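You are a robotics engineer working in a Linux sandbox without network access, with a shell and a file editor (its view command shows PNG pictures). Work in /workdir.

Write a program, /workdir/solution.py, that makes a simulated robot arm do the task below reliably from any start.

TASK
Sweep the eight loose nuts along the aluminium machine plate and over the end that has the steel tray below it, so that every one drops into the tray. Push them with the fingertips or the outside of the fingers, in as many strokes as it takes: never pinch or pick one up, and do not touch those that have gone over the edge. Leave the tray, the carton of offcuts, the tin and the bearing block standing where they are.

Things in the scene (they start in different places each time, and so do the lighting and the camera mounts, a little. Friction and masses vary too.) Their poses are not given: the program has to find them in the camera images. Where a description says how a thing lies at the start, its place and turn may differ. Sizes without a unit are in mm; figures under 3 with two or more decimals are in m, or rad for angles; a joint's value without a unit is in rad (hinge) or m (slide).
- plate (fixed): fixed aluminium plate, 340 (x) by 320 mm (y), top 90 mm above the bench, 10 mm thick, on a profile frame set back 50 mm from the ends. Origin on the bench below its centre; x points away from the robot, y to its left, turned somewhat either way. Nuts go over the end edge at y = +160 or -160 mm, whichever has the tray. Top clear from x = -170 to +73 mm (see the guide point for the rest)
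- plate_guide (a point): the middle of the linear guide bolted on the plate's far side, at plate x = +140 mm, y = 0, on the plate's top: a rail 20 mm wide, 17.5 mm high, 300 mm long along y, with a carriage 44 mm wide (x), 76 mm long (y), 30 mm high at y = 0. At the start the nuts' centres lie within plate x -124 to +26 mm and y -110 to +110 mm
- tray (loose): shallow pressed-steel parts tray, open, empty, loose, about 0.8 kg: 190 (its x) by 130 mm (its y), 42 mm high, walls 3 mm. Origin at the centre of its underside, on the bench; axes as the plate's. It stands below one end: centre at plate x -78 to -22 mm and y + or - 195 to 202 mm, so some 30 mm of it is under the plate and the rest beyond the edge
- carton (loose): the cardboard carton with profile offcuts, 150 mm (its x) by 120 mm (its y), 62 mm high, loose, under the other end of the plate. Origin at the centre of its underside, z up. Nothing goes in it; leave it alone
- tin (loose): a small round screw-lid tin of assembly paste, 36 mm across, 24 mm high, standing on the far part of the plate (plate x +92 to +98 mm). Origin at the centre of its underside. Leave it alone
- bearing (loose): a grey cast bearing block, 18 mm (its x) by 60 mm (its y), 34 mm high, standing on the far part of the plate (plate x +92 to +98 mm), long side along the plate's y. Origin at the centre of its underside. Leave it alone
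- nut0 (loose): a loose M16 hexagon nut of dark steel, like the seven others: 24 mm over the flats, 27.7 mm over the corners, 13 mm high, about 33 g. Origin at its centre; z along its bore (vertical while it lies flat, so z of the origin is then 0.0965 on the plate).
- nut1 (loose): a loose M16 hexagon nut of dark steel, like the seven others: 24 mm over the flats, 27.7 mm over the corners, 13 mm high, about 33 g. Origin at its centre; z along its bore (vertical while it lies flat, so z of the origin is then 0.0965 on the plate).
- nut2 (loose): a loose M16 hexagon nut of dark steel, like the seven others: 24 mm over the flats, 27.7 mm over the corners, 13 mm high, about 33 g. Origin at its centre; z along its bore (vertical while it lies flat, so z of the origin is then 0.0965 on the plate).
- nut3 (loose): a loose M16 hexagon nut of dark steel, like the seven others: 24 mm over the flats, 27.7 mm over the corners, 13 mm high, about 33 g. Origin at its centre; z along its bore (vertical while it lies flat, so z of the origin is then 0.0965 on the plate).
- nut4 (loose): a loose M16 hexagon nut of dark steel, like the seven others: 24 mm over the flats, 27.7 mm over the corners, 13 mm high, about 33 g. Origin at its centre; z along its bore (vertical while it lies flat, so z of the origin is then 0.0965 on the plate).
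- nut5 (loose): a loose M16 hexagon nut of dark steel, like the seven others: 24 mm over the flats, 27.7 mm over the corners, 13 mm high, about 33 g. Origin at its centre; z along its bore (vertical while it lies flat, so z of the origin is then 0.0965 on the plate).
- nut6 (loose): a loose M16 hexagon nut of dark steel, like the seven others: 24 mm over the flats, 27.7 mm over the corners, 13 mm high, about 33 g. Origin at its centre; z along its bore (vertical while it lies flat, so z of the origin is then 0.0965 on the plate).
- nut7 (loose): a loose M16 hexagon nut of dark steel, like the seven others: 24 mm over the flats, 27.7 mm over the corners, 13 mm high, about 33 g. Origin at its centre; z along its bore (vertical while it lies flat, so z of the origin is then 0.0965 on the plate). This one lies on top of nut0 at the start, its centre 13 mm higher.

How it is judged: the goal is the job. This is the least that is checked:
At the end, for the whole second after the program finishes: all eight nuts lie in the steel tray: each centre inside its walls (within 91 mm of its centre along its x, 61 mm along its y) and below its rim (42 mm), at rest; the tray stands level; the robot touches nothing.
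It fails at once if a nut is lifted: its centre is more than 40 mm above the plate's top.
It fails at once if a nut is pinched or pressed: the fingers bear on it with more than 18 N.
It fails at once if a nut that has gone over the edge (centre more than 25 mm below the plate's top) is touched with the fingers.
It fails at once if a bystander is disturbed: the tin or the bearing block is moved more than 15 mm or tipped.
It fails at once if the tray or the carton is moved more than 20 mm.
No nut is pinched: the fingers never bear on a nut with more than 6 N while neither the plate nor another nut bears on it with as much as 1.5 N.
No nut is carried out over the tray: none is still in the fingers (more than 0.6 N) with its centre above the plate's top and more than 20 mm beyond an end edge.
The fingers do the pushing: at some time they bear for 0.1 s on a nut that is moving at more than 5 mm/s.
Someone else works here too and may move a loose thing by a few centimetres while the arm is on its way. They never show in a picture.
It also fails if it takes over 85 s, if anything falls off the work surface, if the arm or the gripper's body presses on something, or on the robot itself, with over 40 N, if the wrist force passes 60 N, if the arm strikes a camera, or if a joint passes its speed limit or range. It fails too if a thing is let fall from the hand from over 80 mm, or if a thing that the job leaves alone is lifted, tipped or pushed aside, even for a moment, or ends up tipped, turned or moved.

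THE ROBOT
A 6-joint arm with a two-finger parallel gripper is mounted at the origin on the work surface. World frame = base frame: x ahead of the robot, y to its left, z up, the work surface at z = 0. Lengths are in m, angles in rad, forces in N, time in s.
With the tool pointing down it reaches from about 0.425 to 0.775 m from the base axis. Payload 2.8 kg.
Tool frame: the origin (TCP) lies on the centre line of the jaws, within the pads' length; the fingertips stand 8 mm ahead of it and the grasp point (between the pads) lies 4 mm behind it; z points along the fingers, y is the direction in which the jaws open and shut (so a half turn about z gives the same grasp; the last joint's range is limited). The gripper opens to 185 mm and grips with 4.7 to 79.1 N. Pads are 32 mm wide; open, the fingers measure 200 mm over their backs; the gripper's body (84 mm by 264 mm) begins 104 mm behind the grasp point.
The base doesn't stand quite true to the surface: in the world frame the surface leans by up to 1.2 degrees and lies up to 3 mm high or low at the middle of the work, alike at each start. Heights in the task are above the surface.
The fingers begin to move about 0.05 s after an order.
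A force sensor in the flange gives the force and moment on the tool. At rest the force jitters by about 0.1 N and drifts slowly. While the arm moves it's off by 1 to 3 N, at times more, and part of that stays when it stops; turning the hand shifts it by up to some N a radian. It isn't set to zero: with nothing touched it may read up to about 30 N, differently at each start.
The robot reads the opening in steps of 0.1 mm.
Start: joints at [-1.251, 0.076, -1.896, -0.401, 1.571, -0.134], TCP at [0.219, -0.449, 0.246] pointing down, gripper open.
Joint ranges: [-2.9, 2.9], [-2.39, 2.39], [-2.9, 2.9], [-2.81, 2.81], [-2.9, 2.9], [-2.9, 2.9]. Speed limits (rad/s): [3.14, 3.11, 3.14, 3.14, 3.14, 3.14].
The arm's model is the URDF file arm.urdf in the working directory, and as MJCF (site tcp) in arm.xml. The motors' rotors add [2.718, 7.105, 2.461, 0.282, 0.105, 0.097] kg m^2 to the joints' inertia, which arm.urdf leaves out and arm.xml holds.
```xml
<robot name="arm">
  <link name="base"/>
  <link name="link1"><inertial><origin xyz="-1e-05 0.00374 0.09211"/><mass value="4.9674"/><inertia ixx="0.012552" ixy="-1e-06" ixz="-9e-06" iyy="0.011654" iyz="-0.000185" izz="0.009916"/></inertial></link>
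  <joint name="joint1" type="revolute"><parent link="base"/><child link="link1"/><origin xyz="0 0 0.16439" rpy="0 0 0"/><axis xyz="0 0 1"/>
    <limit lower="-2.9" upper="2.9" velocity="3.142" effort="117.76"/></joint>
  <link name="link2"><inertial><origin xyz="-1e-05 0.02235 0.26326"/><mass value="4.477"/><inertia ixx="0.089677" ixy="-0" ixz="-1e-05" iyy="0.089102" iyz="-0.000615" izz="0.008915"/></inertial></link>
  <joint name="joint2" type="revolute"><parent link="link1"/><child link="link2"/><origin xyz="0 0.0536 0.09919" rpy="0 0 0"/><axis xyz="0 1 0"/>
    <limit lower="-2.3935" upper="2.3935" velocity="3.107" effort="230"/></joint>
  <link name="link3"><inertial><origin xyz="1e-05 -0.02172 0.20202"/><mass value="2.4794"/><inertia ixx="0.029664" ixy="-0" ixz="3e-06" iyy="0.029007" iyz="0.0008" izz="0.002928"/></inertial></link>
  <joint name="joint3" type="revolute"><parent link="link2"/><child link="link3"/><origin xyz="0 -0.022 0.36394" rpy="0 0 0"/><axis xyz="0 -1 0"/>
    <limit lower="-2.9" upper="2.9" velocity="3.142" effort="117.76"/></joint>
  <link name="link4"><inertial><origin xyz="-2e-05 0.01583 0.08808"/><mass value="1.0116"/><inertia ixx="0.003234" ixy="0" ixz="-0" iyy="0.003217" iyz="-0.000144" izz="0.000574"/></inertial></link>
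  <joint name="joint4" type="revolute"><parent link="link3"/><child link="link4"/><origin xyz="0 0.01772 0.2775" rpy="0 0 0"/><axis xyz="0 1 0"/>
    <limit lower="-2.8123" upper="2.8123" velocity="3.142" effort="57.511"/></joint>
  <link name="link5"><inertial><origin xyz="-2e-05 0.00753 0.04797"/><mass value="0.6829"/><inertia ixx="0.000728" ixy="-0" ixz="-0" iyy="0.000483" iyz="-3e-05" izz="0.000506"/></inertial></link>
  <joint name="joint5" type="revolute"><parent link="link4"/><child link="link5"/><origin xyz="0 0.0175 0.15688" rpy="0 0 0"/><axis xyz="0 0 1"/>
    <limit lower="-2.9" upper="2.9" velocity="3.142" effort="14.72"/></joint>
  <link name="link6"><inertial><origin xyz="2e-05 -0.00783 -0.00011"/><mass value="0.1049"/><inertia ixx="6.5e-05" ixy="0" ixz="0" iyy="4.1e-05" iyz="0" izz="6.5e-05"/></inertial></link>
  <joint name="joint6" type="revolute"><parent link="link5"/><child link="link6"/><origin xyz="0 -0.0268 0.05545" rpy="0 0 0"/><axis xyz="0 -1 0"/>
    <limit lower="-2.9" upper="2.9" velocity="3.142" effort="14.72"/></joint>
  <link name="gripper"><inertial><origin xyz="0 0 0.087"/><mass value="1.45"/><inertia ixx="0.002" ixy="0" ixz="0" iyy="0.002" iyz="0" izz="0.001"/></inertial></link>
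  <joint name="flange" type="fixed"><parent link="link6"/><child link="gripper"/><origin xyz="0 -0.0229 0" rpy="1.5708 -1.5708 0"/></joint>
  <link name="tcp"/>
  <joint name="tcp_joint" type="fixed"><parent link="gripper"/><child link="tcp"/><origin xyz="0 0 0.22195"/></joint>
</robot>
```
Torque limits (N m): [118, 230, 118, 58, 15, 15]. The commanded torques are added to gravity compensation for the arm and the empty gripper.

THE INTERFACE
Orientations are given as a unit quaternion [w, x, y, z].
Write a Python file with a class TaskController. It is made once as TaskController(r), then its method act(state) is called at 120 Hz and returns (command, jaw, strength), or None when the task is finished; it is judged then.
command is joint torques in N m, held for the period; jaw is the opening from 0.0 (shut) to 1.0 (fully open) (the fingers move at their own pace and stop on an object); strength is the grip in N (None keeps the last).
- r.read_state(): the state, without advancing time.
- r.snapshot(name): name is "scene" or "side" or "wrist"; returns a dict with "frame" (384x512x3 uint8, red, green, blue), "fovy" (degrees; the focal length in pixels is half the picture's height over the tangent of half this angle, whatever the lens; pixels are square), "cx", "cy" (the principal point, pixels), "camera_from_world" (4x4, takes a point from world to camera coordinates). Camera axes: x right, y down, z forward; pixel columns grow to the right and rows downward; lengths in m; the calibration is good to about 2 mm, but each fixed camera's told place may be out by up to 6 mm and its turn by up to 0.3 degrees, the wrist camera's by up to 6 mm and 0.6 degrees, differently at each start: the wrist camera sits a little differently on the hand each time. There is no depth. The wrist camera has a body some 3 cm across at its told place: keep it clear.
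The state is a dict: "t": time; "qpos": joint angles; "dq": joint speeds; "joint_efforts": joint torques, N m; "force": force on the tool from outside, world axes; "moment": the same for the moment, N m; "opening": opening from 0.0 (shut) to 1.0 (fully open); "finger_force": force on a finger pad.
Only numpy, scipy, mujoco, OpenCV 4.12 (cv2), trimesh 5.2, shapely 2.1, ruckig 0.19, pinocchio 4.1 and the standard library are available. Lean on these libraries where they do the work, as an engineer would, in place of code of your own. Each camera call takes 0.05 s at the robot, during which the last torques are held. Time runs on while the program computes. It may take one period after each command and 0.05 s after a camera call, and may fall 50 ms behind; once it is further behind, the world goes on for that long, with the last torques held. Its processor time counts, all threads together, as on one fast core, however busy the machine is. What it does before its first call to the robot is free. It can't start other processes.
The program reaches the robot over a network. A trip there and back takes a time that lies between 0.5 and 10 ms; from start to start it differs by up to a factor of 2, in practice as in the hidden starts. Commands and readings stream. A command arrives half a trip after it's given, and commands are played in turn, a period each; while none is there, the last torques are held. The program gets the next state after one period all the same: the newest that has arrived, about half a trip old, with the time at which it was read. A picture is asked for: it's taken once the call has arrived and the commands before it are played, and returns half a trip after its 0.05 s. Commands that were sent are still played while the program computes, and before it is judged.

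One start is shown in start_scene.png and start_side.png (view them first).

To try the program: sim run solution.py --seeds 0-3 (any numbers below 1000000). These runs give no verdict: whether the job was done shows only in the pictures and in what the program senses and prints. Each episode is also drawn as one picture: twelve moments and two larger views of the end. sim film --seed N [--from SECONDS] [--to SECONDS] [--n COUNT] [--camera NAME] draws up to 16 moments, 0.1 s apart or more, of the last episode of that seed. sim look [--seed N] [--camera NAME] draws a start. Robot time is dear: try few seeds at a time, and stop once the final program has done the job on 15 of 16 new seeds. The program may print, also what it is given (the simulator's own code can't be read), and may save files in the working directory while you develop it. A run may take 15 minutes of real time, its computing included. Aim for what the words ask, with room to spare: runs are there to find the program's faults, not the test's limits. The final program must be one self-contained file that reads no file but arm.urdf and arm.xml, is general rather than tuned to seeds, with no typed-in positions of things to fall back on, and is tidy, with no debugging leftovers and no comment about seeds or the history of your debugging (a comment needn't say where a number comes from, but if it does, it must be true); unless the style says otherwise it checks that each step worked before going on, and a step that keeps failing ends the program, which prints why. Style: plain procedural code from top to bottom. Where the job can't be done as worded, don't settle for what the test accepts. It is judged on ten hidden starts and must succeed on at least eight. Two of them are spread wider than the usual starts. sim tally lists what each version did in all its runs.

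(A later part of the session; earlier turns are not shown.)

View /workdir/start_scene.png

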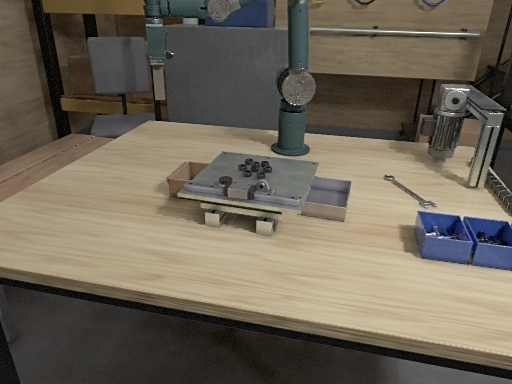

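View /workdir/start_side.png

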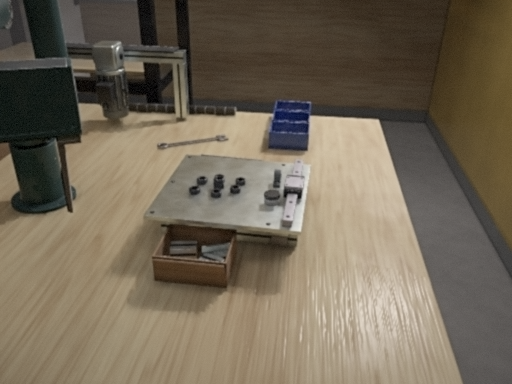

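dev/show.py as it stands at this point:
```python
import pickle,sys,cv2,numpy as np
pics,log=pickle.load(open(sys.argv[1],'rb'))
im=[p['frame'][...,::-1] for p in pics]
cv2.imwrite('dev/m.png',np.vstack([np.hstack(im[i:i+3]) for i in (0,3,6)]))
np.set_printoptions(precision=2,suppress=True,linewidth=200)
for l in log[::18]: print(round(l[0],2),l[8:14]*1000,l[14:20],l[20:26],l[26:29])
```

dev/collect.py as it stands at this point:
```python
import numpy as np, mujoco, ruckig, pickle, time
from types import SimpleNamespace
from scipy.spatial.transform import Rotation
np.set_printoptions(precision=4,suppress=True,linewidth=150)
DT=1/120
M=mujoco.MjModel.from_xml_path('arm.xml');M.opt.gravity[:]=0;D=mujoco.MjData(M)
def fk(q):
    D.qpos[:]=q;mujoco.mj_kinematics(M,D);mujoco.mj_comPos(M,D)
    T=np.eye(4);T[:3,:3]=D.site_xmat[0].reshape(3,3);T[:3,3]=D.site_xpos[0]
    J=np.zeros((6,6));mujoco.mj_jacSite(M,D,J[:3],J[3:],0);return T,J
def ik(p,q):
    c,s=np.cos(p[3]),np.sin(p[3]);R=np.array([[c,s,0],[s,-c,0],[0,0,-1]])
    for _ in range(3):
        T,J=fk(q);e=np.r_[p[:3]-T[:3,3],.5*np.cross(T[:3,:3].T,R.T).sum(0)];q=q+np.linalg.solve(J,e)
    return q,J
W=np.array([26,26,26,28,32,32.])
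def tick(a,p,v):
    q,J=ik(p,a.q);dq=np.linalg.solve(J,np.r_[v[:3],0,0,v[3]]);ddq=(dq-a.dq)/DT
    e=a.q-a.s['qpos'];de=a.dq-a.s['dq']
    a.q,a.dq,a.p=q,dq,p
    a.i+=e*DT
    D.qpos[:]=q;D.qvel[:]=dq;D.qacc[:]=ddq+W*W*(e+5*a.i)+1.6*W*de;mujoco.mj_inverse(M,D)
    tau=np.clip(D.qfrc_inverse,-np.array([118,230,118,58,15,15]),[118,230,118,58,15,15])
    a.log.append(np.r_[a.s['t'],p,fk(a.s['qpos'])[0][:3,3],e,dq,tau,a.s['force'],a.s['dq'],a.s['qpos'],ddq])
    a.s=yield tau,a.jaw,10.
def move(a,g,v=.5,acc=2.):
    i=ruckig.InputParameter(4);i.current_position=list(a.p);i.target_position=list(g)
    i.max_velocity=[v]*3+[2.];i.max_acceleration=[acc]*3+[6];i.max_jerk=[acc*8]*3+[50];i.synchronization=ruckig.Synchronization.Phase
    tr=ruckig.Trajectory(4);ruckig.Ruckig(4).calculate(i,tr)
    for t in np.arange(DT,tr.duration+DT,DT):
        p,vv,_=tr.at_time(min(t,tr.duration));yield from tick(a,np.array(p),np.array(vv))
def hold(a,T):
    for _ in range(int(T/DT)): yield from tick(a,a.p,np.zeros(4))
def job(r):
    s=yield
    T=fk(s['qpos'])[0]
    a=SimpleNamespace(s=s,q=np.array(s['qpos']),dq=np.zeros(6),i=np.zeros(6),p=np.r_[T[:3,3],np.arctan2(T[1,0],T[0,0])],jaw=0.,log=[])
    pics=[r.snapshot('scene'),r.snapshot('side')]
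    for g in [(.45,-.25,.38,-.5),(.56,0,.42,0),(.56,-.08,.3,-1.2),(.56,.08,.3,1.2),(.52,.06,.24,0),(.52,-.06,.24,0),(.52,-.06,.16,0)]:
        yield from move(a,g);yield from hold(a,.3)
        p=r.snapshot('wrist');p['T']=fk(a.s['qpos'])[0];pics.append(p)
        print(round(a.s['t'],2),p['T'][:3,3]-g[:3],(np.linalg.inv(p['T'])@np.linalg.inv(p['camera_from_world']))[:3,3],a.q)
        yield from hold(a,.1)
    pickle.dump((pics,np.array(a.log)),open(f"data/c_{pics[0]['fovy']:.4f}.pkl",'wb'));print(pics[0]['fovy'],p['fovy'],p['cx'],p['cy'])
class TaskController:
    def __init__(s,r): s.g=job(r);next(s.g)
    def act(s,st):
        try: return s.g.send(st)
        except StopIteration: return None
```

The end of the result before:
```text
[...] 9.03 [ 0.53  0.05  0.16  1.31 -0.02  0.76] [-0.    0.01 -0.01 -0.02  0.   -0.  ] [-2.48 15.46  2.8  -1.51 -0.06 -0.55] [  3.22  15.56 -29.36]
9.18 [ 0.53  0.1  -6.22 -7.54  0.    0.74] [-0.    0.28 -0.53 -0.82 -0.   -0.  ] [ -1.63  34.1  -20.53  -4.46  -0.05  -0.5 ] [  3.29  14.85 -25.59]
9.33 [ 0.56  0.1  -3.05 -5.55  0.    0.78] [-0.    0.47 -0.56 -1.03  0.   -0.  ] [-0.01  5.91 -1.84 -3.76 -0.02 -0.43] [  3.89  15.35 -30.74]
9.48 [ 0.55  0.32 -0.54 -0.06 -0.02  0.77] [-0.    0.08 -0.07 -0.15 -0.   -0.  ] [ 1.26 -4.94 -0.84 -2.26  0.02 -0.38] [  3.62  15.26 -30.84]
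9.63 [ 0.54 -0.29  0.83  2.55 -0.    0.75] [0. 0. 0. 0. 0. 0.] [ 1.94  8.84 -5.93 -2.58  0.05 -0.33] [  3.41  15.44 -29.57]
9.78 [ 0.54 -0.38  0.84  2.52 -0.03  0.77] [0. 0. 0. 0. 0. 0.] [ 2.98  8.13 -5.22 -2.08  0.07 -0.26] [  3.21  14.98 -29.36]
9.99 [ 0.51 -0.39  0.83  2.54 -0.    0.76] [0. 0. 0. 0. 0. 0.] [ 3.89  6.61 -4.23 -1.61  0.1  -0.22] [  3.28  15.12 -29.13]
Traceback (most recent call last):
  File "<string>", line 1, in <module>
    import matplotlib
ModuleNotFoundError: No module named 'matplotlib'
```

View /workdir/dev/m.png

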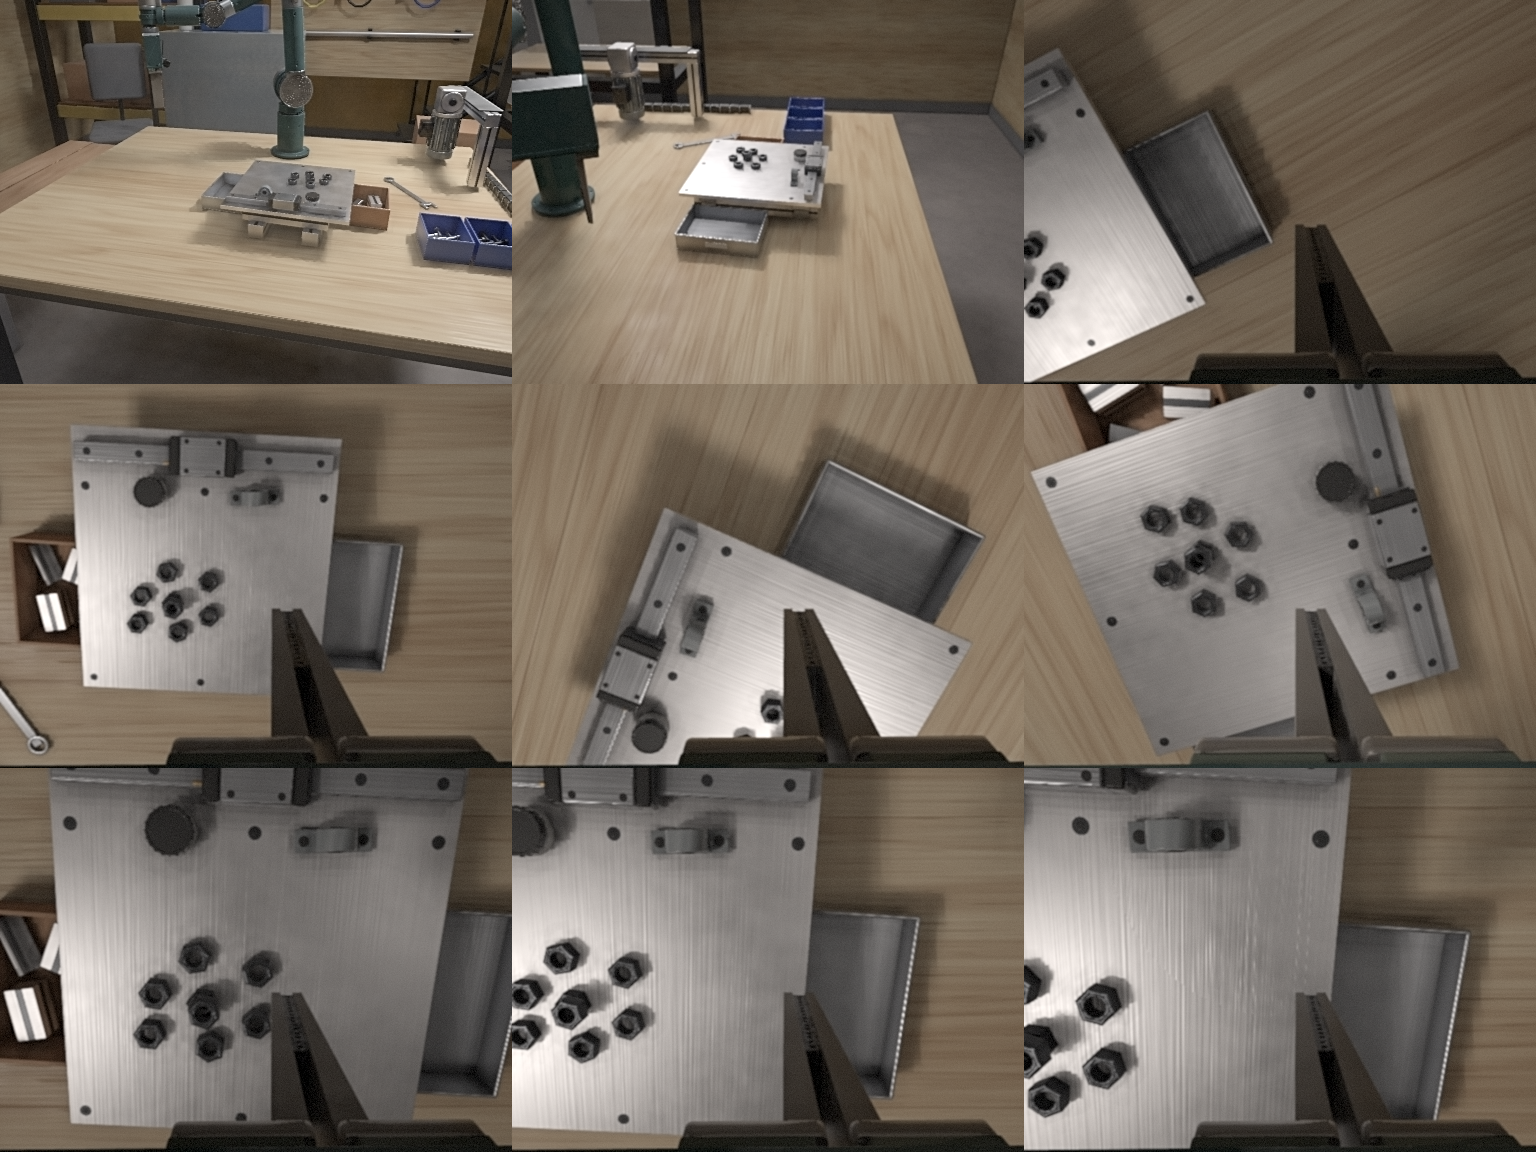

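```bash
cd /workdir; python - <<'E'
s=open('dev/collect.py').read()
s=s.replace("[(.45,-.25,.38,-.5),(.56,0,.42,0),(.56,-.08,.3,-1.2),(.56,.08,.3,1.2),(.52,.06,.24,0),(.52,-.06,.24,0),(.52,-.06,.16,0)]","[(.58,-.02,.38,-1.3),(.61,0,.42,0),(.58,.02,.38,1.3),(.53,.06,.33,0),(.53,-.06,.33,0),(.5,-.0,.15,0),(.53,0,.27,0)]")
s=s.replace("yield from move(a,g);","a.jaw=float(g[2]==.27);yield from move(a,g);").replace("a.s['qpos'],ddq]","a.s['qpos'],ddq,a.s['opening'],a.s['joint_efforts']]")
s=s.replace("np.clip(D.qfrc_inverse,","np.clip(D.qfrc_inverse+np.array([4.3,8,5.3,2.2,.11,.5])*np.tanh(dq/.01)+np.array([2,2,2,.8,.3,.4])*dq,")
open('dev/collect.py','w').write(s)
E
mv data/c_51.5304.pkl data/old0.pk; sim run dev/collect.py --seeds 1,3,4,7,9,10,11 | grep -v '^    [0-9.]* \['; ls data
```

```text
seed 1: ran (11.15 s)
  peaks (forces smoothed over 0.04 s; joint_speed as a share of its limit): {'wrist_N': 4.16, 'joint_speed': 0.67}
  printed:
    51.530365864833115 48.33811233849276 254.22207408461855 195.5736530292993
seed 3: ran (11.21 s)
  peaks (forces smoothed over 0.04 s; joint_speed as a share of its limit): {'wrist_N': 4.13, 'joint_speed': 0.67}
  printed:
    51.530365864833115 48.33811233849276 254.22207408461855 195.5736530292993
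seed 4: ran (11.15 s)
  peaks (forces smoothed over 0.04 s; joint_speed as a share of its limit): {'wrist_N': 4.18, 'joint_speed': 0.67}
  printed:
    51.530365864833115 48.33811233849276 254.22207408461855 195.5736530292993
seed 7: ran (11.14 s)
  peaks (forces smoothed over 0.04 s; joint_speed as a share of its limit): {'wrist_N': 4.16, 'joint_speed': 0.67}
  printed:
    51.530365864833115 48.33811233849276 254.22207408461855 195.5736530292993
seed 9: ran (11.21 s)
  peaks (forces smoothed over 0.04 s; joint_speed as a share of its limit): {'wrist_N': 4.12, 'joint_speed': 0.67}
  printed:
    51.530365864833115 48.33811233849276 254.22207408461855 195.5736530292993
seed 10: ran (11.21 s)
  peaks (forces smoothed over 0.04 s; joint_speed as a share of its limit): {'wrist_N': 4.14, 'joint_speed': 0.67}
  printed:
    51.530365864833115 48.33811233849276 254.22207408461855 195.5736530292993
seed 11: ran (11.21 s)
  peaks (forces smoothed over 0.04 s; joint_speed as a share of its limit): {'wrist_N': 4.14, 'joint_speed': 0.67}
  printed:
    51.530365864833115 48.33811233849276 254.22207408461855 195.5736530292993
seed 1 drawn, picture: /workdir/pics/film_9_1.png
seed 3 drawn, picture: /workdir/pics/film_9_3.png
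seed 4 drawn, picture: /workdir/pics/film_9_4.png
seed 7 drawn, picture: /workdir/pics/film_9_7.png
seed 9 drawn, picture: /workdir/pics/film_9_9.png
seed 10 drawn, picture: /workdir/pics/film_9_10.png
seed 11 drawn, picture: /workdir/pics/film_9_11.png
7 run
c_51.5304.pkl
old0.pk
```

```bash
cd /workdir; python dev/show.py data/c_51.5304.pkl | cut -c1-100 | head -70; cat > dev/fr.py <<'E'
import pickle,numpy as np,mujoco,sys
from scipy.ndimage import gaussian_filter1d as g
np.set_printoptions(precision=3,suppress=True,linewidth=200)
M=mujoco.MjModel.from_xml_path('arm.xml');D=mujoco.MjData(M)
for f in sys.argv[1:]:
  _,L=pickle.load(open(f,'rb'))
  t=L[:,0];tau=g(L[:,20:26],4,axis=0);dq=g(L[:,29:35],4,axis=0);q=L[:,35:41];dd=np.gradient(dq,1/120,axis=0)
  tau=np.roll(tau,2,0)
  I=[];G=[]
  for a,b,c in zip(q,dq,dd):
    D.qpos[:]=a;D.qvel[:]=0;D.qacc[:]=0;mujoco.mj_inverse(M,D);G.append(D.qfrc_inverse.copy())
    D.qvel[:]=b;D.qacc[:]=c;mujoco.mj_inverse(M,D);I.append(D.qfrc_inverse-G[-1])
  I=np.array(I);G=np.array(G)
  for j in (0,1,2,3,5):
    k=abs(dq[:,j])>.03;s=np.sign(dq[k,j]);A=np.c_[s,dq[k,j],I[k,j],np.ones(k.sum())];y=tau[k,j]-I[k,j]
    x=np.linalg.lstsq(A,y)[0];print(j,x,np.std(y-A@x))
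  print(t[:6],np.unique(np.round(np.diff(t),3),return_counts=True))
  if L.shape[1]>47: print(L[:200:12,[0,47]].T,L[-160::12,[0,47]].T)
E
python dev/fr.py data/old0.pk data/c_51.5304.pkl
```

View /workdir/dev/m.png

```text
0.0 [0. 0. 0. 0. 0. 0.] [ 0. -0. -0.  0. -0.  0.] [ 1.   -1.68 -0.17  0.15  0.01  0.09] [-13.67   8.
0.26 [ 0.62 -0.39  0.14  2.23  0.13  1.63] [ 0.44 -0.33 -0.12  0.21 -0.    0.52] [ 24.53 -38.42  -8.
0.41 [ 0.06  0.12  0.61  1.9   0.07 -0.34] [ 1.19 -0.58 -0.01  0.57  0.    1.39] [20.62 -7.7   0.99 
0.56 [ 0.47 -0.01  1.38  1.62 -0.   -0.37] [ 1.41 -0.21  0.39  0.6   0.    1.63] [11.96 10.54 15.   
0.71 [ 0.39  0.8   1.21  0.6  -0.   -0.13] [1.43 0.22 0.77 0.55 0.   1.64] [ 9.39 33.79 16.88  3.32 
0.86 [ 0.11  0.77  1.02  0.29 -0.02 -0.  ] [1.32 0.6  1.15 0.55 0.   1.53] [ 7.37 32.62 19.56  3.5  
1.01 [-0.29  0.54  0.82  0.3  -0.05 -0.04] [1.1  0.89 1.55 0.66 0.   1.3 ] [-1.62 20.32 15.38  3.82 
1.16 [-0.16  0.08 -0.07 -0.4  -0.14  0.57] [0.45 0.53 0.93 0.4  0.   0.54] [ -8.14 -17.11  -7.29   2
1.31 [-0.03  0.09 -0.58 -0.84 -0.04  0.99] [0.01 0.01 0.02 0.01 0.   0.01] [ 1.49  2.71  2.64  2.02 
1.46 [ 0.01  0.04 -0.6  -0.76  0.    1.01] [0. 0. 0. 0. 0. 0.] [2.2  5.86 2.33 0.38 0.07 0.33] [-14.
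1.61 [ 0.02  0.06 -0.63 -0.76  0.03  1.03] [0. 0. 0. 0. 0. 0.] [2.02 6.48 1.36 0.3  0.07 0.4 ] [-14.
1.82 [ 0.01  0.08 -0.59 -0.74  0.02  0.99] [ 0.    0.    0.    0.   -0.   -0.02] [ 2.6   8.29  2.94 
1.98 [-0.25 -0.58  0.03  0.89  0.02 -4.61] [ 0.02  0.05  0.15  0.09 -0.   -0.67] [ 4.61 12.23 11.07 
2.12 [-0.38 -0.26  0.26  0.61 -0.01 -1.19] [ 0.05  0.13  0.35  0.22 -0.   -1.54] [ 5.74 15.15 12.8  
2.28 [-0.17 -0.04  0.27  0.37 -0.02  0.38] [ 0.06  0.18  0.47  0.29 -0.   -1.94] [ 4.96 12.41  9.57 
2.42 [-0.05  0.06  0.25  0.17  0.02 -0.05] [ 0.06  0.19  0.5   0.31 -0.   -1.94] [ 5.25 13.34  9.86 
2.58 [-0.03 -0.01 -0.05 -0.05 -0.02  0.22] [ 0.05  0.17  0.43  0.26 -0.   -1.56] [ 4.32  8.27  4.61 
2.72 [-0.03 -0.09 -0.27 -0.26 -0.   -0.67] [ 0.02  0.08  0.2   0.12  0.   -0.69] [ 3.81  5.78  3.21 
2.88 [ 0.36  0.02 -0.22 -0.19 -0.02 -1.19] [ 0.    0.    0.01  0.    0.   -0.02] [ 2.47  4.53  3.72 
3.02 [ 0.4   0.1  -0.16 -0.13  0.01 -1.18] [0. 0. 0. 0. 0. 0.] [ 2.93  3.9   1.32  0.57  0.09 -0.35]
3.18 [ 0.4   0.1  -0.13 -0.11 -0.03 -1.2 ] [0. 0. 0. 0. 0. 0.] [ 3.84  4.17  1.38  0.57  0.11 -0.43]
3.38 [ 0.4   0.07 -0.13 -0.12 -0.02 -1.19] [ 0.   -0.   -0.   -0.    0.   -0.01] [ 4.56  2.84 -0.77 
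3.53 [-0.46 -0.96 -1.63 -3.39 -0.01  1.75] [ 0.01 -0.07 -0.18 -0.11  0.   -0.63] [  5.17 -16.57 -11.
3.68 [-0.78 -0.5  -0.97 -1.69  0.01  1.43] [ 0.03 -0.16 -0.42 -0.25  0.   -1.51] [  5.3  -15.84 -12.
3.83 [-0.27 -0.19 -0.53 -0.71 -0.01  1.3 ] [ 0.04 -0.19 -0.5  -0.31  0.   -1.96] [  5.03 -10.86  -8.
3.98 [-0.05 -0.1  -0.25 -0.32 -0.01  0.3 ] [ 0.04 -0.18 -0.47 -0.29  0.   -1.96] [  5.11 -10.65  -8.
4.13 [-0.03  0.03  0.13 -0.01  0.    0.35] [ 0.04 -0.14 -0.37 -0.23  0.   -1.62] [ 4.39 -7.25 -4.59 
4.28 [-0.01  0.05  0.25  0.19  0.   -0.65] [ 0.02 -0.06 -0.16 -0.1   0.   -0.74] [ 3.86 -6.15 -4.04 
4.43 [ 0.41 -0.04  0.2   0.16  0.01 -1.16] [ 0.   -0.   -0.01 -0.    0.   -0.03] [ 2.49 -6.06 -3.89 
4.58 [ 0.44 -0.14  0.07  0.05 -0.01 -1.17] [0. 0. 0. 0. 0. 0.] [ 2.98 -4.06 -1.61 -0.6   0.08 -0.34]
4.73 [ 0.44 -0.13  0.07  0.06  0.02 -1.16] [0. 0. 0. 0. 0. 0.] [ 3.94 -4.79 -1.43 -0.58  0.11 -0.42]
4.94 [ 0.46 -0.13  0.08  0.07 -0.01 -1.19] [ 0. -0. -0. -0. -0.  0.] [ 4.87 -6.19 -1.69 -0.65  0.13 
5.09 [-0.91  0.28 -0.03  0.06  0.01  5.29] [ 0.03 -0.07 -0.18 -0.11 -0.    0.62] [  5.25 -14.56 -12.
5.24 [-0.7   0.15 -0.2  -0.15 -0.01  1.45] [ 0.07 -0.18 -0.43 -0.26 -0.    1.56] [  6.75 -16.08 -13.
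5.39 [-0.21  0.02 -0.27 -0.33  0.   -0.45] [ 0.1  -0.22 -0.55 -0.33 -0.    2.1 ] [  5.01 -10.87  -8.
5.54 [-0.02 -0.06 -0.23 -0.15 -0.01 -0.01] [ 0.11 -0.2  -0.52 -0.32 -0.    2.11] [  5.22 -10.86  -8.
5.69 [-0.06  0.04  0.15  0.03 -0.02 -0.28] [ 0.09 -0.16 -0.42 -0.26 -0.    1.8 ] [ 4.03 -7.7  -4.48 
5.84 [0.01 0.04 0.27 0.24 0.   0.72] [ 0.05 -0.07 -0.2  -0.12 -0.    0.86] [ 4.04 -6.23 -3.61 -2.75 
5.99 [0.21 0.03 0.27 0.28 0.02 1.27] [ 0.   -0.   -0.01 -0.01 -0.    0.05] [ 2.69 -6.29 -4.54 -2.05 
6.14 [ 0.29 -0.12  0.13  0.07  0.    1.31] [0. 0. 0. 0. 0. 0.] [ 2.07 -3.76 -1.71 -0.59  0.06  0.34]
6.29 [ 0.29 -0.08  0.13  0.09  0.01  1.32] [0. 0. 0. 0. 0. 0.] [ 2.37 -4.35 -1.19 -0.59  0.06  0.45]
6.5 [ 0.27 -0.11  0.12  0.06  0.02  1.31] [0. 0. 0. 0. 0. 0.] [ 3.04 -4.8  -1.03 -0.6   0.09  0.54] 
6.65 [-1.47  0.22 -0.1  -0.23 -0.12 -5.87] [-0.33 -0.05 -0.05 -0.01  0.   -0.33] [-20.99 -11.81  -7.
6.8 [-0.17  0.29  0.07 -1.2   0.   -2.13] [-0.72 -0.01 -0.01 -0.    0.   -0.72] [-8.76 -2.59 -3.88 -
6.95 [-0.05  0.59  1.07 -0.58  0.1  -0.72] [-0.44  0.05  0.06  0.01  0.   -0.44] [ 8.06  7.24  6.47 
7.1 [-0.41  0.49  0.72  0.08  0.03 -0.92] [-0.01  0.    0.    0.    0.   -0.01] [-1.93  5.74  3.54 -
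7.25 [-0.38  0.53  0.79  0.08 -0.   -0.97] [0. 0. 0. 0. 0. 0.] [-2.99  6.51  3.28 -1.18 -0.08 -0.31]
7.4 [-0.4   0.52  0.76  0.09 -0.01 -0.98] [0. 0. 0. 0. 0. 0.] [-4.04  8.39  4.47 -1.24 -0.1  -0.39] 
7.61 [-0.38  0.53  0.76  0.07 -0.01 -0.97] [ 0.   -0.   -0.01 -0.01 -0.    0.  ] [-3.55  9.9  -1.01 
7.76 [ 1.51 -1.51 -3.15  0.32  0.03  4.37] [ 0.11 -0.04 -0.8  -0.76 -0.    0.11] [  9.82  -9.49 -32.
7.91 [ 0.62 -0.32 -1.73 -1.44 -0.    2.77] [ 0.26  0.18 -1.57 -1.74 -0.    0.26] [  7.05  34.02 -17.
8.06 [ 0.22 -0.01 -0.84 -1.21 -0.03  0.91] [ 0.25  0.51 -1.14 -1.65 -0.    0.25] [ 2.66 12.47  4.55 
8.21 [ 0.11  0.11  0.39  0.79 -0.02  0.44] [ 0.07  0.21 -0.28 -0.5  -0.    0.07] [  0.92 -17.94   7.
8.36 [0.19 0.36 0.69 1.54 0.01 0.61] [0. 0. 0. 0. 0. 0.] [ 1.21  6.01 -2.37 -0.38  0.03  0.26] [-11.
8.51 [ 0.21  0.34  0.7   1.5  -0.02  0.59] [0. 0. 0. 0. 0. 0.] [ 1.89  7.22 -1.52 -0.1   0.05  0.3 ]
8.72 [0.2  0.35 0.7  1.5  0.   0.6 ] [0. 0. 0. 0. 0. 0.] [ 2.15  9.03 -0.81  0.23  0.06  0.35] [-12.
8.88 [ 0.25 -0.83  1.52  3.05 -0.    0.65] [ 0.   -0.08  0.12  0.19 -0.    0.  ] [  4.92 -33.37  18.
9.02 [-0.51 -1.06  1.27  2.91 -0.01 -1.04] [ 0.02 -0.41  0.9   1.31 -0.    0.02] [  4.6  -18.23  25.
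9.18 [-0.41 -0.36  0.67  1.63 -0.   -0.87] [ 0.02 -0.21  1.16  1.36 -0.    0.02] [ 4.45  5.71  5.17 
9.32 [ 0.07 -0.11 -0.12 -0.56  0.01  0.24] [ 0.01 -0.02  0.32  0.33 -0.    0.01] [ 4.07 -3.38 -9.95 
9.48 [ 0.33 -0.31 -0.15 -0.94  0.02  0.48] [0. 0. 0. 0. 0. 0.] [ 2.22 -5.95  3.42  0.31  0.06  0.33]
9.62 [ 0.33 -0.29 -0.15 -0.98 -0.01  0.46] [0. 0. 0. 0. 0. 0.] [ 2.91 -6.9   3.27  0.08  0.07  0.37]
9.83 [ 0.32 -0.32 -0.14 -0.97  0.01  0.47] [0. 0. 0. 0. 0. 0.] [ 3.42 -8.45  3.52 -0.19  0.1   0.4 ]
0 [ 4.704  4.548 -0.015 -0.076] 0.20357082753292163
1 [ 9.313 12.011 -0.018 -0.122] 0.7818552314331102
2 [ 6.24   6.138 -0.025 -0.005] 0.4581055018072484
3 [ 2.575  1.484 -0.129  0.001] 0.1570902562392928
5 [ 0.667  0.388 -0.028  0.003] 0.04647000552373214
[0.    0.117 0.125 0.133 0.142 0.15 ] (array([0.008, 0.067, 0.075, 0.117]), array([1129,    4,    3,    1]))
0 [ 4.796  4.183 -0.015 -0.01 ] 0.25834442978956584
1 [ 9.31  11.037 -0.017 -0.125] 0.782452595623042
2 [ 6.067  6.254 -0.021 -0.067] 0.5495527628833389
3 [ 2.624  1.388 -0.057 -0.007] 0.11229101530415063
5 [ 0.666  0.389 -0.019  0.003] 0.045479754974156995
[0.    0.117 0.125 0.133 0.142 0.15 ] (array([0.008, 0.067, 0.075, 0.117]), array([1115,    5,    2,    1]))
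[[0.    0.208 0.308 0.408 0.508 0.608 0.708 0.808 0.908 1.008 1.108 1.208 1.308 1.408 1.508 1.608 1.775]
 [1.    0.983 0.898 0.798 0.696 0.595 0.493 0.39  0.289 0.187 0.085 0.013 0.002 0.002 0.002 0.002 0.002]] [[8.442 8.542 8.642 8.808 8.908 9.008 9.108 9.208 9.308 9.408 9.508 9.608 9.708 9.867]
 [0.002 0.002 0.002 0.002 0.019 0.105 0.205 0.307 0.408 0.51  0.612 0.714 0.816 0.972]]
```

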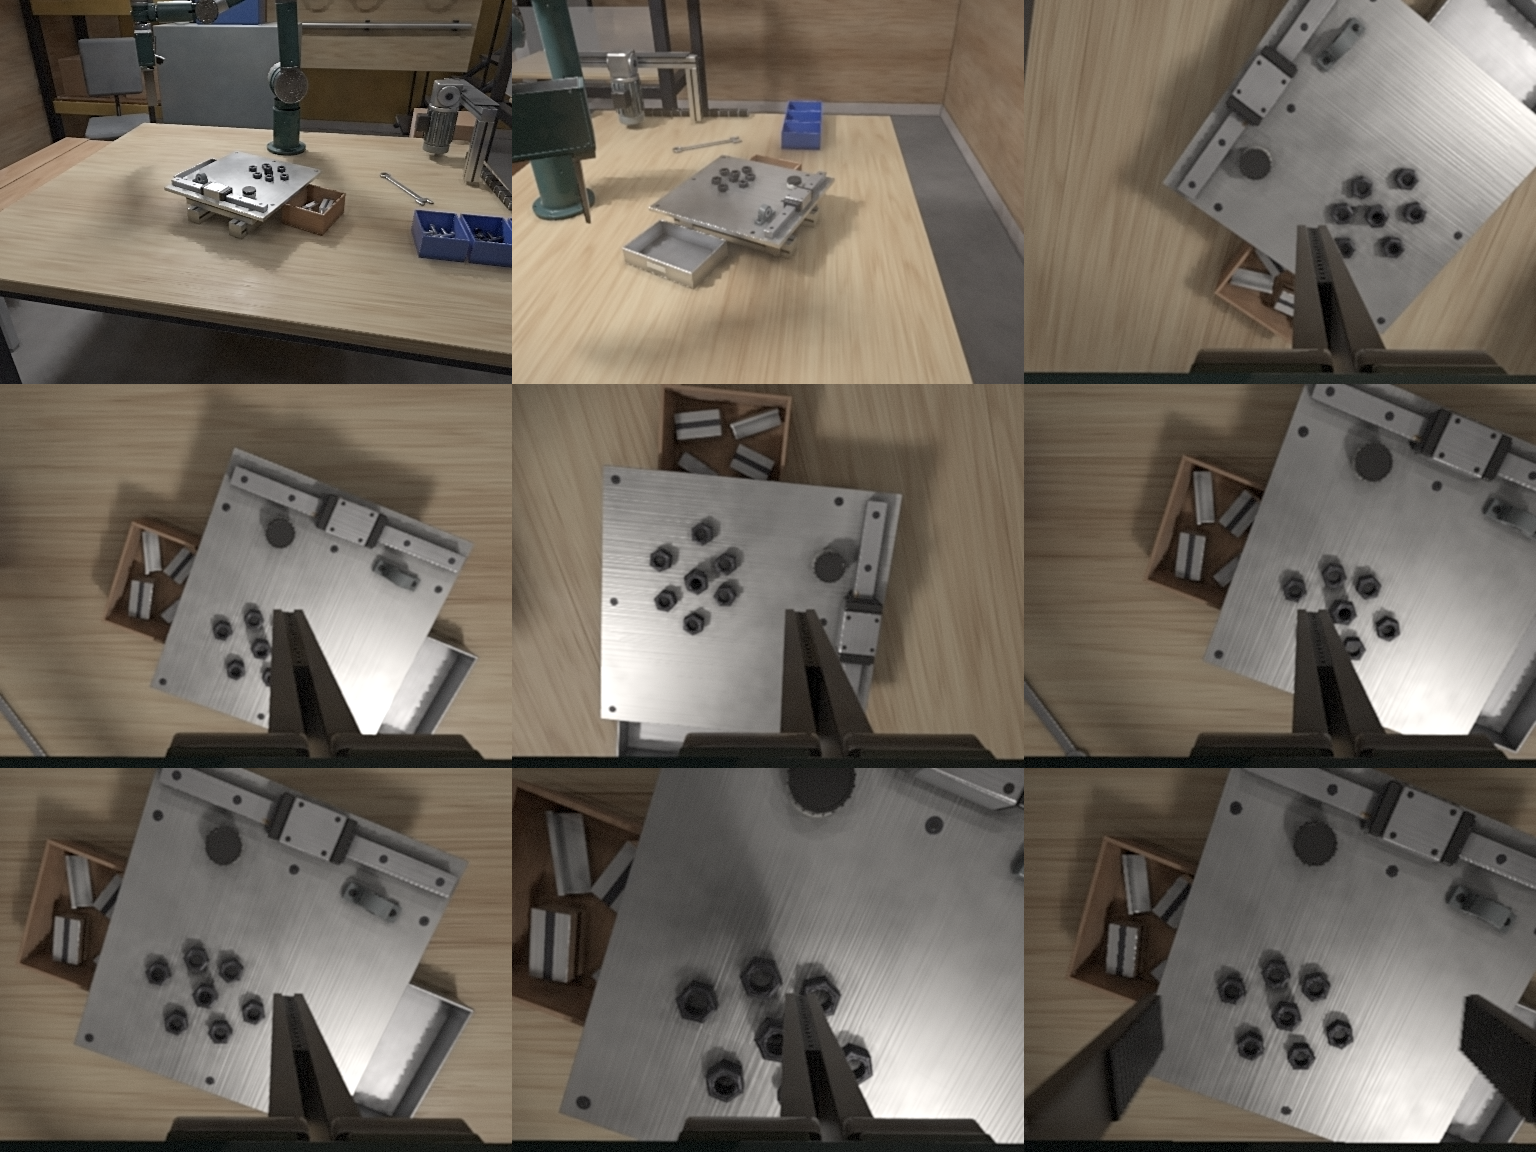

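```bash
cd /workdir; mv data/c_51.5304.pkl data/old11.pk; cat > dev/v.py <<'E'
import numpy as np, cv2, pickle, time, sys
from scipy.spatial.transform import Rotation
from scipy.optimize import least_squares
from scipy.ndimage import gaussian_filter1d
np.set_printoptions(precision=4,suppress=True,linewidth=150)
def pose(v):
    T=np.eye(4);T[:3,3]=v[:3];T[:3,:3]=Rotation.from_rotvec(v[3:6]).as_matrix();return T
def app(T,p): return p@T[:3,:3].T+T[:3,3]
def foc(p): return 192/np.tan(np.radians(p['fovy'])/2)
K1=0
def project(p,T,pts):
    c=app(T,pts);n=c[...,:2]/c[...,2:];n=n*(1+K1*(n**2).sum(-1,keepdims=True));return (n*foc(p)+[p['cx'],p['cy']]).astype(np.float32)
def sample(im,uv): return cv2.remap(im,uv,None,cv2.INTER_LINEAR)
def grid(xs,ys,z): return np.stack(np.broadcast_arrays(xs[:,None],ys[None],z),-1)
def warmth(rgb): return (rgb[...,0]-rgb[...,2])/(rgb.sum(-1)+10)
def coarse(pics):
    st=.005;xs=np.arange(.2,1.05,st);ys=np.arange(-.5,.5,st);g=0
    for p in pics:
        w=warmth(sample(p['frame'].astype(np.float32),project(p,p['camera_from_world'],grid(xs,ys,.09))))
        g=g+np.clip(2*(1-w/np.median(w)),0,1)*(w!=0)
    u=grid(np.arange(-55,56)*st,np.arange(-55,56)*st,0);best=(-1e9,)
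    for a in np.radians(np.arange(-44,45,2)):
        l=abs(app(pose([0,0,0,0,0,-a]),u));d=np.maximum(l[...,0]-.17,l[...,1]-.16)
        t=(2.*(d<0)-(d<.035)).astype(np.float32)
        _,s,_,(j,i)=cv2.minMaxLoc(cv2.filter2D(g.astype(np.float32),-1,t,borderType=cv2.BORDER_CONSTANT))
        best=max(best,(s,xs[i],ys[j],a,s/2/(d<0).sum()))
    return best
if __name__=='__main__':
  out=[]
  for f in sys.argv[1:]:
    K1=0
    pics,_=pickle.load(open(f,'rb'));t0=time.process_time();b=coarse(pics[:2]);print(b,time.process_time()-t0)
    x=np.r_[b[1],b[2],.09,0,0,b[3],np.zeros(7)]
    views=pics[2:7]
    m=np.ones((384,512),np.float32);m[340:]=0;cv2.fillConvexPoly(m,np.array([[262,215],[312,215],[380,360],[262,360]]),0)
    for reach,lw in((.025,0),(.005,.3),(.003,.5)):
      obs=[]
      for k,p in enumerate(views):
        T=pose(x[6:12])@p['camera_from_world']@pose(x);im=p['frame'].astype(np.float32)
        for n,h,l in(((1,0,0),.17,.16),((-1,0,0),.17,.16),((0,1,0),.16,.17),((0,-1,0),.16,.17)):
            n=np.array(n);tt=np.cross([0,0,1],n);off=np.arange(-reach-.002,reach+.002,.00025)
            for s in np.arange(-.14,.141,.02):
                uv=project(p,T,(h+off)[:,None,None]*n+(s+np.linspace(-.008,.008,9))[None,:,None]*tt)
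                if sample(m,uv).min()<1: continue
                pr=sample(im,uv).mean(1)
                if lw==0: g=gaussian_filter1d(warmth(pr),6,order=1)
                else: g=np.linalg.norm(gaussian_filter1d(pr,3,axis=0,order=1),axis=1)
                i=g.argmax()
                if abs(off[i])>reach or warmth(pr[-1])-warmth(pr[0])<.05: continue
                obs.append((k,project(p,T,(h+off[i])*n+s*tt),n,h))
      ks=np.array([o[0] for o in obs]);uv=np.array([o[1] for o in obs]);N=np.array([o[2] for o in obs]);H=np.array([o[3] for o in obs])
      nn=(uv-[p['cx'],p['cy']])/foc(p);W=np.linalg.inv([v['camera_from_world'] for v in views])
      def res(x):
        u=nn
        for _ in range(3):u=nn/(1+x[12]*(u**2).sum(1,keepdims=True))
        T=(np.linalg.inv(pose(x))@W@np.linalg.inv(pose(x[6:12])))[ks]
        d=np.einsum('nij,nj->ni',T[:,:3,:3],np.c_[u,np.ones(len(u))]);o=T[:,:3,3];P=o-d*(o[:,2]/d[:,2])[:,None]
        return np.r_[((P*N).sum(1)-H)/.0005,x[6:9]/.006,x[9:12]/.01,x[12]/.1]
      r=least_squares(res,x,loss='soft_l1',x_scale=.01);x=r.x;K1=x[12];print(len(obs),x,np.median(abs(r.fun))*.5,time.process_time()-t0)
    print('cam in tool',(np.linalg.inv(p['T'])@np.linalg.inv(pose(x[6:12])@p['camera_from_world']))[:3])
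    row=[]
    for p in pics[2:]:
        T=pose(x[6:12])@p['camera_from_world']@pose(x)
        v=sample(p['frame'],project(p,T,grid(np.arange(190,-191,-1)*.001,np.arange(180,-181,-1)*.001,0)))[...,::-1].copy();
        g=cv2.GaussianBlur(v.mean(2),(0,0),2.5);hs=[]
        for hx,hy in((95,145),(95,0),(95,-145),(-155,145),(-155,0),(-155,-145)):
            w=g[190-hx-9:190-hx+10,180-hy-9:180-hy+10];w=cv2.resize(w,None,fx=5,fy=5,interpolation=cv2.INTER_CUBIC);j,i=cv2.minMaxLoc(w)[2];hs+=[hx-(i-47)/5,hy-(j-47)/5]
        print(np.array(hs))
        cv2.rectangle(v,(20,20),(340,360),(0,0,255));row.append(v)
    out.append(np.hstack(row[1:3]+row[4:]))
  cv2.imwrite('dev/m.png',np.vstack(out))
E
python dev/v.py data/old0.pk data/old11.pk
```

View /workdir/dev/m.png

```text
(6565.9326171875, np.float64(0.5200000000000002), np.float64(0.07500000000000051), np.float64(-0.06981317007977318), np.float64(0.7548784337994366)) 0.12265937000000005
123 [ 0.5221  0.0799  0.0892 -0.0047 -0.0134 -0.0574  0.0037  0.0021  0.0002 -0.0044 -0.0096 -0.0056 -0.0076] 0.359276750527604 0.21427452999999996
128 [ 0.522   0.0801  0.0882 -0.0122 -0.013  -0.0574  0.0035  0.0031  0.0004 -0.0028 -0.0098 -0.0059 -0.0111] 0.186690899753289 0.26261535999999985
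124 [ 0.5219  0.0801  0.0885 -0.012  -0.0138 -0.0577  0.0038  0.0034  0.0004 -0.0021 -0.0103 -0.0066 -0.0146] 0.21018725121077497 0.29640782
cam in tool [[-0.0037 -0.971  -0.2389  0.082 ]
 [ 0.9999 -0.006   0.009  -0.0184]
 [-0.0101 -0.2389  0.971  -0.2005]]
[ 104.4  154.4  104.4    9.4  101.2 -144.6 -145.6  154.4 -155.4    1.  -155.2 -145.4]
[ 100.4  145.   100.4   -0.4  100.4 -145.4 -155.4  144.8 -155.4   -0.6 -159.4 -142.6]
[ 104.4  138.4  100.6    0.2  100.6 -145.  -145.6  154.4 -164.4    9.4 -156.  -145.4]
[ 104.4  154.4  100.4   -0.4  100.6 -145.6 -155.6  144.8 -155.4   -0.8 -155.4 -146.6]
[ 100.4  145.4  100.4   -0.2  100.6 -145.6 -155.6  145.2 -155.2   -0.6 -161.2 -139.8]
[ 104.4  154.4  100.6    0.2  100.4 -145.  -145.6  154.4 -155.6    0.2 -164.4 -154.4]
[ 104.4  154.4  100.6    0.4  100.6 -145.2 -145.6  154.4 -145.6    9.4 -145.6 -135.6]
(7274.23486328125, np.float64(0.5100000000000002), np.float64(-0.044999999999999596), np.float64(-0.3839724354387525), np.float64(0.8359267827259538)) 0.11650534000000001
149 [ 0.5093 -0.0439  0.0893 -0.0203 -0.0158 -0.3685  0.0009  0.0045  0.0009 -0.001   0.0062  0.0025 -0.0286] 0.27888980547055575 0.20569046999999996
152 [ 0.5092 -0.0445  0.0854 -0.0097 -0.014  -0.3672  0.0007  0.0043  0.0009 -0.0031  0.0066  0.0036 -0.0045] 0.2088204047729636 0.2589597699999999
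159 [ 0.5091 -0.0445  0.0857 -0.0093 -0.0144 -0.3677  0.0008  0.0046  0.001  -0.0024  0.0065  0.0032 -0.0068] 0.23846303843215455 0.29731054999999995
cam in tool [[ 0.0018 -0.9711 -0.2387  0.0833]
 [ 1.      0.0038 -0.0079 -0.0155]
 [ 0.0086 -0.2387  0.9711 -0.2007]]
[  99.8  145.6  100.4    0.4  104.4 -154.4 -155.6  145.4 -155.6   -0.2 -162.4 -145.4]
[  99.8  145.4  100.4    0.2  100.6 -145.6 -155.4  144.8 -155.6   -0.4 -164.4 -135.6]
[ 100.2  145.4   85.6   -9.4  104.4 -135.6 -155.4  144.8 -155.2   -0.6 -155.2 -146.6]
[ 100.2  145.4  100.6   -0.2   85.6 -137.4 -155.4  144.8 -161.8    9.4 -157.6 -153. ]
[  99.8  145.6  100.4    0.4  100.6 -145.4 -155.6  145.2 -155.6   -0.4 -147.4 -135.6]
[  87.4  152.4  100.6    0.2  104.4 -135.6 -155.6  145.2 -149.4   -8.2 -145.6 -135.6]
[ 100.2  145.4  100.6    0.2  104.4 -154.4 -145.6  154.4 -155.6   -0.6 -162.4 -145.4]
```

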